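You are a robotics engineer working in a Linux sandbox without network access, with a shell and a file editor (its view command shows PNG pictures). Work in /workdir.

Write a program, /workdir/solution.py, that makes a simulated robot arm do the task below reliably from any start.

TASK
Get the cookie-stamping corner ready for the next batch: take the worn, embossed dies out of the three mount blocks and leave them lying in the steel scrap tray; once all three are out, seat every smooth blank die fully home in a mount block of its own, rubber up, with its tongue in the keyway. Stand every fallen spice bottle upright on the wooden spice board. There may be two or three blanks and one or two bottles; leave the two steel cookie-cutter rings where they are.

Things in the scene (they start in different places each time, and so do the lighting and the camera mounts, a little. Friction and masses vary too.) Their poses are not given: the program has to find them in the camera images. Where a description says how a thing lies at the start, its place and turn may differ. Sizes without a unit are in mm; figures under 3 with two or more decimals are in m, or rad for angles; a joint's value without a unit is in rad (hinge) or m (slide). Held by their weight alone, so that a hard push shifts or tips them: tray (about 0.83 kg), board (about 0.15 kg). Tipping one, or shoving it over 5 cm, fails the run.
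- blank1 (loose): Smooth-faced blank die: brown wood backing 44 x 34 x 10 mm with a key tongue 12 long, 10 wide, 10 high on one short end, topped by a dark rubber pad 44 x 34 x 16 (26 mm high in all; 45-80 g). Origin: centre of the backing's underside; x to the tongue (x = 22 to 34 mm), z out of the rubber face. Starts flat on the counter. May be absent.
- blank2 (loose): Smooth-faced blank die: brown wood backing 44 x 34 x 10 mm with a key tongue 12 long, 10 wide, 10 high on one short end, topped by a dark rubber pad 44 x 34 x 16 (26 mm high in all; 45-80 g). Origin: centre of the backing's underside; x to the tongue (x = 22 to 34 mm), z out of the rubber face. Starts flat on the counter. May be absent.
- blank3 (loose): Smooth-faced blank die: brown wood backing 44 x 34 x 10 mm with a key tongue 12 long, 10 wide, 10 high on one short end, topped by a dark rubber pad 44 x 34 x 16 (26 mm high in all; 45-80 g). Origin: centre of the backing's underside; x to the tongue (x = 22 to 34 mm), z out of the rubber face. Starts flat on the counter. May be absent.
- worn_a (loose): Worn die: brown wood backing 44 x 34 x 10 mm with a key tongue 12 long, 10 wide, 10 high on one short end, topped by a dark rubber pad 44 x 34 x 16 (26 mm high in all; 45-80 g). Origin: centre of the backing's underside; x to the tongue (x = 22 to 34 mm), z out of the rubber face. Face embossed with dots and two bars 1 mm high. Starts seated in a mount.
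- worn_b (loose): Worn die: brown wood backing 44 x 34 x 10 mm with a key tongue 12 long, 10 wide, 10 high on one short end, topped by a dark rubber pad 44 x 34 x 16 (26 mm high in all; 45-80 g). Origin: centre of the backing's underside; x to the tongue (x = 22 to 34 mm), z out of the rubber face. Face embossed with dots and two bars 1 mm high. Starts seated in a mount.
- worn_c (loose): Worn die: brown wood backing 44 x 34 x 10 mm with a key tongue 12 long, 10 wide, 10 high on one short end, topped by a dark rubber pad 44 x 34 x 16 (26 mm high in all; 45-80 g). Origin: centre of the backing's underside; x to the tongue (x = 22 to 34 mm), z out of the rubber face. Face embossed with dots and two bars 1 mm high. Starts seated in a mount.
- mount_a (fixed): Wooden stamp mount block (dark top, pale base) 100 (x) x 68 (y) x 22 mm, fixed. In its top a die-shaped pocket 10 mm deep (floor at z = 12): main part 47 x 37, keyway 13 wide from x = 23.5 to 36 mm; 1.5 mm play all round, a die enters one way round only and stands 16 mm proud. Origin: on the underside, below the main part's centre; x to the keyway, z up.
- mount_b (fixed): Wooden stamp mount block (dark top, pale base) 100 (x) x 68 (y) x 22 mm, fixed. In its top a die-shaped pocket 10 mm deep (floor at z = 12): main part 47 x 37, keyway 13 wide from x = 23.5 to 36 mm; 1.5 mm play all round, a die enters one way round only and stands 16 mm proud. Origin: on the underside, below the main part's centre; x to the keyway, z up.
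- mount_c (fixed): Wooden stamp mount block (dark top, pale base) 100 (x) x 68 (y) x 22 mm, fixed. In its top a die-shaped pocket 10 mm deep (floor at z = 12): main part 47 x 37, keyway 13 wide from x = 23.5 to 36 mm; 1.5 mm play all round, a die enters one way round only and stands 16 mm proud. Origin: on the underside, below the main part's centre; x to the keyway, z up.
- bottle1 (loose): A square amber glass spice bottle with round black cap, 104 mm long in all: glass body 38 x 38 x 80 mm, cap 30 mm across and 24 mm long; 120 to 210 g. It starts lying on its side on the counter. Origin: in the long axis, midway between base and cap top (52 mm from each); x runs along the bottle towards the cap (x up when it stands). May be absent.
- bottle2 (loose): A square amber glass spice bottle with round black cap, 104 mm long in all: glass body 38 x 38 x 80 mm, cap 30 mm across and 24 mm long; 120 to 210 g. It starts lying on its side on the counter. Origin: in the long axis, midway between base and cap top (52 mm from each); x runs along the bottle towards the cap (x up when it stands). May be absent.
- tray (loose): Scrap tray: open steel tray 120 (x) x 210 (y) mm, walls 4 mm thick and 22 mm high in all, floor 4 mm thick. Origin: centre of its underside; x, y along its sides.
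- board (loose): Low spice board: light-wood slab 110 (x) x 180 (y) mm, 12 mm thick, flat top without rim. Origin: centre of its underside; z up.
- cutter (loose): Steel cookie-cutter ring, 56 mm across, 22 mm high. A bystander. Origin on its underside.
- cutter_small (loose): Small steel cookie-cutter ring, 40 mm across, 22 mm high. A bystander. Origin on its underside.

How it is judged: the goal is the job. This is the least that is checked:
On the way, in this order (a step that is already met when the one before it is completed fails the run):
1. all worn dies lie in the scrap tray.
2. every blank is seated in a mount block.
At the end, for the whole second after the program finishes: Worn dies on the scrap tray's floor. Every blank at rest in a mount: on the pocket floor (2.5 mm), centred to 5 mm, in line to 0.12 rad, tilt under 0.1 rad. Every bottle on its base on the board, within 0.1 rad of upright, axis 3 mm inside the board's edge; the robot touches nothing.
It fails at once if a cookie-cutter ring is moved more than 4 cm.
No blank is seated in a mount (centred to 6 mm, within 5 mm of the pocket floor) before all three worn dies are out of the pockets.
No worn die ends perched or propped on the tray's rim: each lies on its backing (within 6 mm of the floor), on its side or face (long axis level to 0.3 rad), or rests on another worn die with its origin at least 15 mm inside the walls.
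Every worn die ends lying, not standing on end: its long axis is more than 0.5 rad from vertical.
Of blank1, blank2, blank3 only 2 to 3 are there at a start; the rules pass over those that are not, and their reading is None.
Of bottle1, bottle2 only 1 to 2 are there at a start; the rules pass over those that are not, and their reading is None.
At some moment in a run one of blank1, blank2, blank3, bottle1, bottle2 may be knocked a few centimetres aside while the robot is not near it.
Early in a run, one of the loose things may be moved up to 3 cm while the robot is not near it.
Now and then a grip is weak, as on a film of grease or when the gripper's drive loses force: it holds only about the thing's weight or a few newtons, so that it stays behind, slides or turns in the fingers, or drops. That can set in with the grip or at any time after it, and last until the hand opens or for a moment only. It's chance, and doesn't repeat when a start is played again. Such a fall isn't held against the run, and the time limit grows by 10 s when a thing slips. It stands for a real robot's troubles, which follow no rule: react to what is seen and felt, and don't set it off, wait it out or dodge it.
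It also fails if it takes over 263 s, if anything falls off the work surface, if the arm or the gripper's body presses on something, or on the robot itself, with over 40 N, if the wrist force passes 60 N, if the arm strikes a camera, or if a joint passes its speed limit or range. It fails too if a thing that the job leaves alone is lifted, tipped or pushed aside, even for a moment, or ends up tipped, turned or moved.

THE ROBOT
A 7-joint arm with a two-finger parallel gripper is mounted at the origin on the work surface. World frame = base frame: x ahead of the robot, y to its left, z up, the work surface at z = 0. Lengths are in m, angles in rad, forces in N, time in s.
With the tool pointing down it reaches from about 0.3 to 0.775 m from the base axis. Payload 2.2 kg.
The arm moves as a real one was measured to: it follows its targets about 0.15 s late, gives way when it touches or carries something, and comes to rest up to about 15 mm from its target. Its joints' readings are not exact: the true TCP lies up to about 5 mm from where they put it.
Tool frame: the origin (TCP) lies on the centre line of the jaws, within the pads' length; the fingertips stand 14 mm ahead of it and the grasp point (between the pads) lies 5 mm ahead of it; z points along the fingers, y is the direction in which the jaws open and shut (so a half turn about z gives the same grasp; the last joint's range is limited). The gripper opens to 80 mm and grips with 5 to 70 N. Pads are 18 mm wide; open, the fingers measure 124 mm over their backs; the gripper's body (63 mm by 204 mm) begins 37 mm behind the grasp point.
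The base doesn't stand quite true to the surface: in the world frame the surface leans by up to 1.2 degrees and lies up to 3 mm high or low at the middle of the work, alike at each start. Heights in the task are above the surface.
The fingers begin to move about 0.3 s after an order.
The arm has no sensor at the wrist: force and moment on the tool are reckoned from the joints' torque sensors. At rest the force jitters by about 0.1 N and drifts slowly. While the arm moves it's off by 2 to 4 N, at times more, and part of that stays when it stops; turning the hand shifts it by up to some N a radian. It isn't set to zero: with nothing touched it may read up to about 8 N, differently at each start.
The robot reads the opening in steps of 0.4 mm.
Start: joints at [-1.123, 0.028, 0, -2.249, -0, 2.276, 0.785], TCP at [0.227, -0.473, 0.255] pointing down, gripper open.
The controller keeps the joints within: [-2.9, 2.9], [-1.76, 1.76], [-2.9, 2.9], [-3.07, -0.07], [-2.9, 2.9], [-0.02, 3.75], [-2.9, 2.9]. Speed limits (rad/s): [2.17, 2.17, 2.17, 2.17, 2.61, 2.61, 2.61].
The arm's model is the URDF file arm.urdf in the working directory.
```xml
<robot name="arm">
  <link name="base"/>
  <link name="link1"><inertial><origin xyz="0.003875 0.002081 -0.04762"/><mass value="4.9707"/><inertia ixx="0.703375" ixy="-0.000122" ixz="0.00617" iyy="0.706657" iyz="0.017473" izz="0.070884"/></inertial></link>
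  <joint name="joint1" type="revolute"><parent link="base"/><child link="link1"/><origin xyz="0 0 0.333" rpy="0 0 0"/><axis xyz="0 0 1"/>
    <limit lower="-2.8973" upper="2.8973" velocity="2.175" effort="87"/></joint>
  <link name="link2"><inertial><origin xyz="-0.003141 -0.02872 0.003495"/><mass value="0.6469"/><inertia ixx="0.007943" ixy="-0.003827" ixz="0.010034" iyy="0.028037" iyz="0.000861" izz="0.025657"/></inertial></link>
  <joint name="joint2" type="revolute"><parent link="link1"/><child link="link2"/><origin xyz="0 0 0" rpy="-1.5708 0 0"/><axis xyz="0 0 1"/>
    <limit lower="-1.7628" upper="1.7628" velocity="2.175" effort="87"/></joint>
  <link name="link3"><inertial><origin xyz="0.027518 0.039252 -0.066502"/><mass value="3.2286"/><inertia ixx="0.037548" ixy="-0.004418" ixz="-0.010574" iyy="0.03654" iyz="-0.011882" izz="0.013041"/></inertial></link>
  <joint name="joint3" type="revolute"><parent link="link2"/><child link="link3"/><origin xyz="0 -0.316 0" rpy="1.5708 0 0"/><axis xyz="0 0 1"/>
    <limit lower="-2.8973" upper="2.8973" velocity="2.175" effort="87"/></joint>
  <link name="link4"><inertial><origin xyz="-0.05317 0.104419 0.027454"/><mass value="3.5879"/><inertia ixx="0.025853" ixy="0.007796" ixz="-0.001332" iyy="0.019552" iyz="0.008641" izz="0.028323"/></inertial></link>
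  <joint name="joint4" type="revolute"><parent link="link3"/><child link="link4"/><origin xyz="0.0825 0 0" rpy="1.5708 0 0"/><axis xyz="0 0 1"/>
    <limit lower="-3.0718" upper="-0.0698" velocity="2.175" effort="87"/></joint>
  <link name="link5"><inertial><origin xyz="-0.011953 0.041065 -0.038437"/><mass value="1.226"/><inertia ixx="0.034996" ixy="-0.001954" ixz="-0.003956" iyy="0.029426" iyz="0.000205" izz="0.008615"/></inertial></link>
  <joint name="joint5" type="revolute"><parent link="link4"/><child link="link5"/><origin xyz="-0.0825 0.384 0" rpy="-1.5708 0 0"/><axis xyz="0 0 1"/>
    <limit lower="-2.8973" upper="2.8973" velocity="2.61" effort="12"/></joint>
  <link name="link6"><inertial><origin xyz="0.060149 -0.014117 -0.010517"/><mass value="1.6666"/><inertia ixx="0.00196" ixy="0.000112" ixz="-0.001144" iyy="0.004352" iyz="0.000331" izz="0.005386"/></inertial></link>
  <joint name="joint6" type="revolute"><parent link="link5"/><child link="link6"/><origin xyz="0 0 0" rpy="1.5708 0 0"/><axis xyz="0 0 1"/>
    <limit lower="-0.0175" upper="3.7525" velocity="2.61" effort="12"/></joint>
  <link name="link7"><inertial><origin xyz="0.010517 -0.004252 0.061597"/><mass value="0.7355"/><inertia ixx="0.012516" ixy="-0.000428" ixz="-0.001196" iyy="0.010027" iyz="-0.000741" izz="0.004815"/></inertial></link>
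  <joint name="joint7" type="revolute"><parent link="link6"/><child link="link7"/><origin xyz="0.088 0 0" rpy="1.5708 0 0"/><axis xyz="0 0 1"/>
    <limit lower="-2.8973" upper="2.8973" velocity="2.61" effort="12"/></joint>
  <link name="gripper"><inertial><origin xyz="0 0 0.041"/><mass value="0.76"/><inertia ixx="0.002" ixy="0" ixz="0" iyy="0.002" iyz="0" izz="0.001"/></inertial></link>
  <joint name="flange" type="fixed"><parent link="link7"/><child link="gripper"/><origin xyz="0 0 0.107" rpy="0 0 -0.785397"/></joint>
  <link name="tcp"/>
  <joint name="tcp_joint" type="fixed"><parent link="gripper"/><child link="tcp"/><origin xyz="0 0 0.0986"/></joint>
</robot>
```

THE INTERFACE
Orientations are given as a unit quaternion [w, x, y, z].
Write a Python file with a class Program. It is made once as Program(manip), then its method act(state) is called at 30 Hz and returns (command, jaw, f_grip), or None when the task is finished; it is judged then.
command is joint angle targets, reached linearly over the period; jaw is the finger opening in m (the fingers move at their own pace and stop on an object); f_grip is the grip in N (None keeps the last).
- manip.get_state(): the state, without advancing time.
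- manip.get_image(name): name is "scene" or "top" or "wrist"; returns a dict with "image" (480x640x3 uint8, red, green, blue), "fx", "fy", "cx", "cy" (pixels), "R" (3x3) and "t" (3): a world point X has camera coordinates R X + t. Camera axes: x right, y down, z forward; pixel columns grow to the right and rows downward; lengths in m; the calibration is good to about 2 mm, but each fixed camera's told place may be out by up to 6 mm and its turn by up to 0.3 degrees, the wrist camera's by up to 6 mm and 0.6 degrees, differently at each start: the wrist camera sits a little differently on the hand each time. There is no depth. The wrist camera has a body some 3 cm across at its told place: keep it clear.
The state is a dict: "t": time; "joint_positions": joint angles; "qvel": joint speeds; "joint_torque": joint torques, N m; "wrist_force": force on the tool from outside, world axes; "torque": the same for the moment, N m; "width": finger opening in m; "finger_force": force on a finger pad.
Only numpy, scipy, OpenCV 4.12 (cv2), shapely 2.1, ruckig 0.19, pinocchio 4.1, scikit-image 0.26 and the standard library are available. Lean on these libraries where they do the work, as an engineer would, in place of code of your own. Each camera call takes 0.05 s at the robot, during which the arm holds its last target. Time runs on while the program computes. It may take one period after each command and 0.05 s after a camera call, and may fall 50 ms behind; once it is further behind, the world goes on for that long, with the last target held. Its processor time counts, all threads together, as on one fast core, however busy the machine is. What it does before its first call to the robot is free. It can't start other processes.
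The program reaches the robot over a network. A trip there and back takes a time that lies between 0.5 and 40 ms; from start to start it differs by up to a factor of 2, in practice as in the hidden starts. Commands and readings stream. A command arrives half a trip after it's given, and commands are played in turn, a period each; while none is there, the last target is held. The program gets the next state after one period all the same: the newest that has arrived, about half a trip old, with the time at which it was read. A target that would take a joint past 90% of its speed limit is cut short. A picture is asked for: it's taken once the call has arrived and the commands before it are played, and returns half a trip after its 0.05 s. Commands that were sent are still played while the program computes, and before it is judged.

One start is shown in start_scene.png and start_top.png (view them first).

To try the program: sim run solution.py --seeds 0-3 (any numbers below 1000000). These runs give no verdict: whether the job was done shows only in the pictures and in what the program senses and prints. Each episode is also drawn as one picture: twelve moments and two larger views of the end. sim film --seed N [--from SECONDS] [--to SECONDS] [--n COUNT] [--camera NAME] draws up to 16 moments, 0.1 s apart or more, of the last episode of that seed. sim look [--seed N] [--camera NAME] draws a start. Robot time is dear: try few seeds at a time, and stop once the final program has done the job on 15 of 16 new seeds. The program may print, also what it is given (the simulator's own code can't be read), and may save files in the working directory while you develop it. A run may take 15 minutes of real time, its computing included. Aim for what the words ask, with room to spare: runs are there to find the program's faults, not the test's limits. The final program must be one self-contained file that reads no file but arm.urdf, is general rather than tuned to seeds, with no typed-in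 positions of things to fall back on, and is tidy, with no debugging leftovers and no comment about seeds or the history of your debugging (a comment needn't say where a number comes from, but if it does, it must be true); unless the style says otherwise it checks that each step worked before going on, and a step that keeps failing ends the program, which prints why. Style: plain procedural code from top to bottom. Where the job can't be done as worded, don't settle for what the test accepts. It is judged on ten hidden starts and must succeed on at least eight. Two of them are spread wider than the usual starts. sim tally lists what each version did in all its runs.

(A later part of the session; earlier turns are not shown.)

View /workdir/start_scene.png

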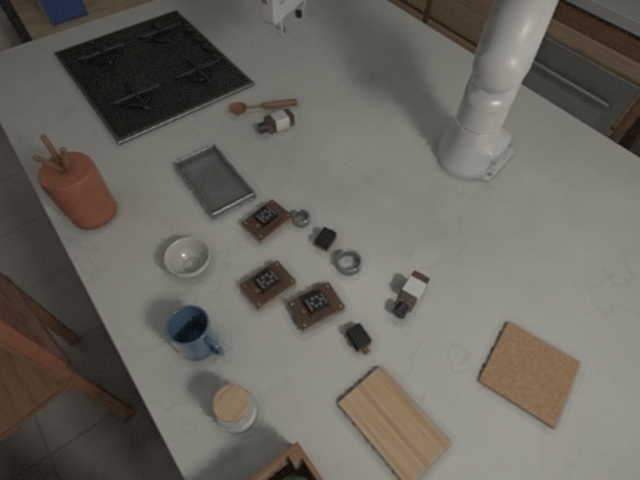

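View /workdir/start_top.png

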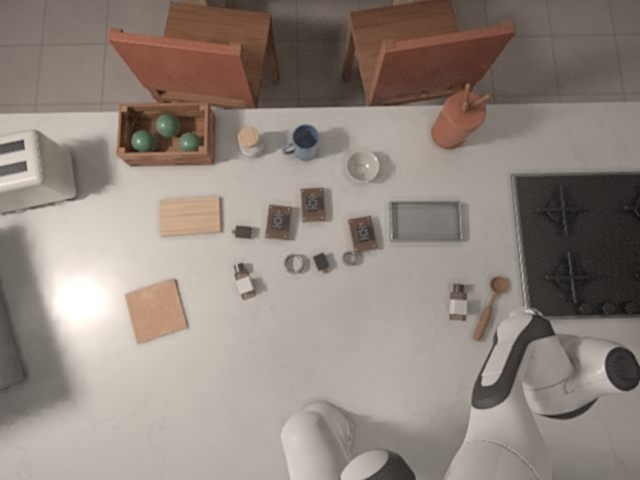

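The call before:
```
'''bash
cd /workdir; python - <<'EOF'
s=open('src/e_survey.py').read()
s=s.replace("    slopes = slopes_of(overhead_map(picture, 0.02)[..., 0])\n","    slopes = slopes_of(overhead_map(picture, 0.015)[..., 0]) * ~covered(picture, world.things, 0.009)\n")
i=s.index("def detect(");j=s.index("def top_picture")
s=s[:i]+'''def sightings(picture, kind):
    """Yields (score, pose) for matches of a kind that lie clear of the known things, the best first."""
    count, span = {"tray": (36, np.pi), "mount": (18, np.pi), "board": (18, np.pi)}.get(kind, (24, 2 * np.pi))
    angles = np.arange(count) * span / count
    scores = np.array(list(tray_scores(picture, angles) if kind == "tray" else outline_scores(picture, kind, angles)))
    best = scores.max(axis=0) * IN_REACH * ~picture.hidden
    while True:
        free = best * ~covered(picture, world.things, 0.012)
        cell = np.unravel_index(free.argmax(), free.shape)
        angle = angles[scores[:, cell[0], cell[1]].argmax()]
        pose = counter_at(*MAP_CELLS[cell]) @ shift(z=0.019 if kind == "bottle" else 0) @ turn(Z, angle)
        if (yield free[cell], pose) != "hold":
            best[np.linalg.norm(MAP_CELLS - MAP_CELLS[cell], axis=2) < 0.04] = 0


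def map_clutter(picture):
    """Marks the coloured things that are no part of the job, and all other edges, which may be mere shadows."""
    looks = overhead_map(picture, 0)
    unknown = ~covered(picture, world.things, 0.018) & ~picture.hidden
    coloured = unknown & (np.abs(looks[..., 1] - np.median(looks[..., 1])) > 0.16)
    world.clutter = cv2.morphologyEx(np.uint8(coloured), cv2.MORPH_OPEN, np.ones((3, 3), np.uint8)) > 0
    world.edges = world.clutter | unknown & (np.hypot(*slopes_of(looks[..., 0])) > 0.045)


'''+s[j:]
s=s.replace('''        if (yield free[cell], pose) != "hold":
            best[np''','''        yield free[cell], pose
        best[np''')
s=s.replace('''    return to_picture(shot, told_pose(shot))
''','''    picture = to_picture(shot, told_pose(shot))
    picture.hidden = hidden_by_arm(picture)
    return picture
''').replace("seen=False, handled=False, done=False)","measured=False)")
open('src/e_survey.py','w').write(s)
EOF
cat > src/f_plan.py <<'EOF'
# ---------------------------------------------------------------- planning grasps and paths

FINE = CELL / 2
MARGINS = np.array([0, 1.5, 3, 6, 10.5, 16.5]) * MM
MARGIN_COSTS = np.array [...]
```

```text
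11 | wo 2.8 w34+7 p0 tr 0.0s| wo 3.3 w34+7 p20 tr 0.0s| wo 7.9 w34+7 p0 tr 0.0s| bl 0.8 w34+14 p-20 mo 0.0s| bl 1.1 w34+14 p0 mo 0.0s| bl 0.6 w34+14 p0 mo 0.0s| bo 1.5 w38+14 p-30 bo 0.3s
12 | wo 2.8 w34+7 p0 tr 0.1s| wo 3.2 w34+7 p0 tr 0.1s| wo 7.4 w44+14 p-20 tr 0.0s| bl 1.2 w34+14 p0 mo 0.0s| bl 0.6 w34+14 p0 mo 0.0s| bl 0.6 w34+14 p0 mo 0.0s| bo 4.9 w38+14 p-30 bo 0.3s
13 | wo 2.8 w34+7 p0 tr 0.1s| wo 2.8 w34+7 p0 tr 0.0s| wo 8.3 w34+7 p0 tr 0.0s| bl 0.9 w34+14 p0 mo 0.0s| bl 0.6 w34+14 p0 mo 0.0s| bo 1.0 w38+14 p-30 bo 0.2s| bo 8.1 w38+14 p-38 bo 0.2s
14 | wo 3.8 w34+7 p0 tr 0.0s| wo 5.1 w44+14 p0 tr 0.0s| wo 7.9 w34+7 p0 tr 0.0s| bl 0.6 w34+14 p0 mo 0.0s| bl 1.6 w34+14 p-20 mo 0.0s| bl 4.4 w44+14 p0 mo 0.0s| bo 12.7 w38+14 p0 AS 0.0s
15 | wo 2.8 w34+7 p0 tr 0.1s| wo 2.8 w34+7 p0 tr 0.0s| wo 8.2 w34+7 p20 tr 0.0s| bl 0.7 w34+14 p0 mo 0.0s| bl 1.1 w34+14 p0 mo 0.0s| bl 0.7 w34+14 p0 mo 0.0s| bo 4.0 w38+14 p-45 bo 0.3s
16 | wo 2.8 w34+7 p0 tr 0.1s| wo 2.8 w34+7 p0 tr 0.1s| wo 7.9 w34+7 p0 tr 0.0s| bl 0.5 w34+14 p0 mo 0.0s| bl 0.5 w34+14 p0 mo 0.0s
17 | wo 2.8 w34+7 p0 tr 0.1s| wo 3.3 w34+14 p0 tr 0.0s| wo 13.3 w44+14 p0 tr 0.0s| bl 0.6 w34+14 p0 mo 0.0s| bl 0.5 w34+14 p0 mo 0.0s| bl 1.0 w34+14 p0 mo 0.0s| bo 6.5 w38+14 p-30 bo 0.3s
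18 | wo 2.8 w34+7 p0 tr 0.1s| wo 2.9 w34+7 p0 tr 0.0s| wo 7.5 w44+14 p-20 tr 0.0s| bl 0.4 w34+14 p0 mo 0.0s| bl 1.0 w34+14 p0 mo 0.0s| bo 0.9 w38+14 p-38 bo 0.2s
19 | wo 2.8 w34+7 p0 tr 0.1s| wo 2.9 w34+7 p0 tr 0.0s| wo 7.9 w34+7 p0 tr 0.0s| bl 1.0 w34+14 p0 mo 0.0s| bl 0.6 w34+14 p0 mo 0.0s
20 | wo 2.8 w34+7 p0 tr 0.1s| wo 2.9 w34+7 p0 tr 0.0s| wo 6.9 w44+14 p0 tr 0.0s| bl 1.1 w34+14 p0 mo 0.0s| bl 0.6 w34+14 p0 mo 0.0s| bo 0.8 w38+14 p-30 bo 0.1s| bo 2.0 w38+14 p-30 bo 0.1s
21 | wo 2.8 w34+7 p0 tr 0.1s| wo 3.3 w34+7 p20 tr 0.0s| wo 7.3 w44+14 p-20 tr 0.0s| bl 0.6 w34+14 p0 mo 0.0s| bl 0.7 w34+14 p0 mo 0.0s| bo 1.5 w38+14 p-30 bo 0.3s| bo 4.9 w38+14 p-30 bo 0.1s
22 | wo 2.7 w34+7 p0 tr 0.1s| wo 2.9 w34+7 p0 tr 0.0s| wo 7.4 w44+14 p-20 tr 0.0s| bl 0.6 w34+14 p0 mo 0.0s| bl 1.1 w34+14 p0 mo 0.0s| bo 6.9 w38+14 p30 bo 0.1s| bo 1.9 w38+14 p30 bo 0.2s
23 | wo 2.8 w34+7 p0 tr 0.0s| wo 2.8 w34+7 p0 tr 0.0s| wo 7.0 w44+14 p0 tr 0.0s| bl 1.0 w34+14 p0 mo 0.0s| bl 0.4 w34+14 p0 mo 0.0s| bl 0.8 w34+14 p0 mo 0.0s| bo 0.8 w38+14 p-30 bo 0.1s
24 | wo 2.8 w34+7 p0 tr 0.1s| wo 2.9 w34+7 p0 tr 0.0s| wo 7.4 w44+14 p-20 tr 0.0s| bl 0.7 w34+14 p0 mo 0.0s| bl 0.6 w34+14 p0 mo 0.0s| bl 1.0 w34+14 p0 mo 0.0s| bo 3.8 w38+14 p-30 bo 0.2s
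25 | wo 2.8 w34+7 p0 tr 0.0s| wo 2.8 w34+7 p0 tr 0.0s| wo 6.9 w44+14 p0 tr 0.0s| bl 0.6 w34+14 p0 mo 0.0s| bl 0.9 w34+14 p0 mo 0.0s| bo 0.9 w38+14 p-30 bo 0.2s
26 | wo 2.8 w34+7 p0 tr 0.1s| wo 2.9 w34+7 p0 tr 0.0s| wo 8.4 w34+7 p0 tr 0.0s| bl 0.6 w34+14 p0 mo 0.0s| bl 0.6 w34+14 p0 mo 0.0s| bo 4.8 w38+14 p-30 bo 0.1s
27 | wo 2.7 w34+7 p0 tr 0.0s| wo 2.8 w34+7 p0 tr 0.0s| wo 8.0 w34+7 p0 tr 0.0s| bl 0.5 w34+14 p0 mo 0.0s| bl 0.7 w34+14 p0 mo 0.0s| bo 0.9 w38+14 p-30 bo 0.1s| bo 2.3 w38+14 p45 bo 0.1s
28 | wo 2.8 w34+7 p0 tr 0.1s| wo 2.8 w34+7 p0 tr 0.0s| wo 6.9 w44+14 p0 tr 0.0s| bl 1.1 w34+14 p0 mo 0.0s| bl 1.3 w34+14 p0 mo 0.0s| bo 1.2 w38+14 p-30 bo 0.2s| bo 12.4 w38+14 p0 AS 0.1s
29 | wo 2.8 w34+7 p0 tr 0.0s| wo 2.9 w34+7 p0 tr 0.0s| wo 7.0 w44+14 p0 tr 0.0s| bl 0.5 w34+14 p0 mo 0.0s| bl 1.1 w34+14 p0 mo 0.0s| bo 0.9 w38+14 p-30 bo 0.1s
30 | wo 2.7 w34+7 p0 tr 0.0s| wo 2.9 w34+7 p0 tr 0.0s| wo 10.0 w44+7 p0 tr 0.0s| bl 1.0 w34+14 p0 mo 0.0s| bl 0.6 w34+14 p0 mo 0.0s| bo 1.6 w38+14 p-30 bo 0.2s
31 | wo 2.8 w34+7 p0 tr 0.1s| wo 2.8 w34+7 p0 tr 0.0s| wo 6.9 w44+14 p0 tr 0.0s| bl 0.5 w34+14 p0 mo 0.0s| bl 0.7 w34+14 p0 mo 0.0s| bo 7.4 w38+14 p-30 bo 0.1s| bo 1.5 w38+14 p-30 bo 0.1s
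32 | wo 2.8 w34+7 p0 tr 0.1s| wo 2.9 w34+7 p0 tr 0.0s| wo 7.8 w34+7 p0 tr 0.0s| bl 0.5 w34+14 p0 mo 0.0s| bl 0.7 w34+14 p0 mo 0.0s| bl 1.0 w34+14 p0 mo 0.0s| bo 0.7 w38+14 p-30 bo 0.1s| bo 3.4 w38+14 p-38 bo 0.1s
33 | wo 2.8 w34+7 p0 tr 0.1s| wo 2.9 w34+7 p0 tr 0.0s| wo 9.5 w44+14 p-20 tr 0.0s| bl 1.1 w34+14 p0 mo 0.0s| bl 0.7 w34+14 p0 mo 0.0s| bl 3.6 w34+14 p0 mo 0.0s| bo 2.0 w38+14 p30 bo 0.3s
34 | wo 2.8 w34+7 p0 tr 0.1s| wo 2.8 w34+7 p0 tr 0.0s| wo 7.8 w34+7 p0 tr 0.0s| bl 0.6 w34+14 p0 mo 0.0s| bl 0.8 w34+14 p0 mo 0.0s| bo 1.0 w38+14 p-30 bo 0.3s
35 | wo 2.9 w34+7 p0 tr 0.1s| wo 3.4 w34+7 p0 tr 0.1s| wo 6.9 w44+14 p0 tr 0.0s| bl 0.5 w34+14 p0 mo 0.0s| bo 6.9 w38+14 p-30 bo 0.1s| bo 4.2 w38+14 p-30 bo 0.1s
36 | wo 2.7 w34+7 p0 tr 0.1s| wo 4.0 w44+14 p0 tr 0.0s| wo 7.0 w44+14 p0 tr 0.0s| bl 0.7 w34+14 p0 mo 0.0s| bl 1.4 w34+14 p0 mo 0.0s| bo 1.4 w38+14 p-45 bo 0.1s
37 | wo 2.7 w34+7 p0 tr 0.0s| wo 2.9 w34+7 p0 tr 0.0s| wo 6.9 w44+14 p0 tr 0.0s| bl 0.6 w34+14 p0 mo 0.0s| bl 1.4 w34+14 p0 mo 0.0s| bo 0.6 w38+14 p-30 bo 0.1s| bo 3.0 w38+14 p-30 bo 0.2s
38 | wo 2.8 w34+7 p0 tr 0.1s| wo 3.2 w34+7 p-20 tr 0.0s| wo 7.9 w34+7 p0 tr 0.0s| bl 0.8 w34+14 p0 mo 0.0s| bl 1.1 w34+14 p0 mo 0.0s| bo 10.9 w38+14 p0 AS 0.0s| bo 3.1 w38+14 p-30 bo 0.2s
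39 | wo 2.8 w34+7 p0 tr 0.1s| wo 2.9 w34+7 p0 tr 0.0s| wo 7.5 w44+14 p-20 tr 0.0s| bl 1.0 w34+14 p0 mo 0.0s| bl 1.0 w34+14 p0 mo 0.0s| bo 1.0 w38+14 p-38 bo 0.2s
40 | wo 2.8 w34+7 p0 tr 0.1s| wo 2.8 w34+7 p0 tr 0.0s| wo 7.0 w44+14 p0 tr 0.0s| bl 0.6 w34+14 p0 mo 0.0s| bl 1.0 w34+14 p0 mo 0.0s| bo 5.9 w38+14 p30 bo 0.2s
41 | wo 2.7 w34+7 p0 tr 0.1s| wo 2.8 w34+7 p0 tr 0.1s| wo 7.9 w34+7 p0 tr 0.0s| bl 0.6 w34+14 p0 mo 0.0s| bl 0.3 w34+14 p0 mo 0.0s| bo 7.0 w38+14 p-30 bo 0.2s
42 | wo 2.8 w34+7 p0 tr 0.1s| wo 2.8 w34+7 p0 tr 0.0s| wo 7.4 w44+14 p-20 tr 0.0s| bl 0.6 w34+14 p0 mo 0.0s| bo 2.5 w38+14 p-38 bo 0.1s
```

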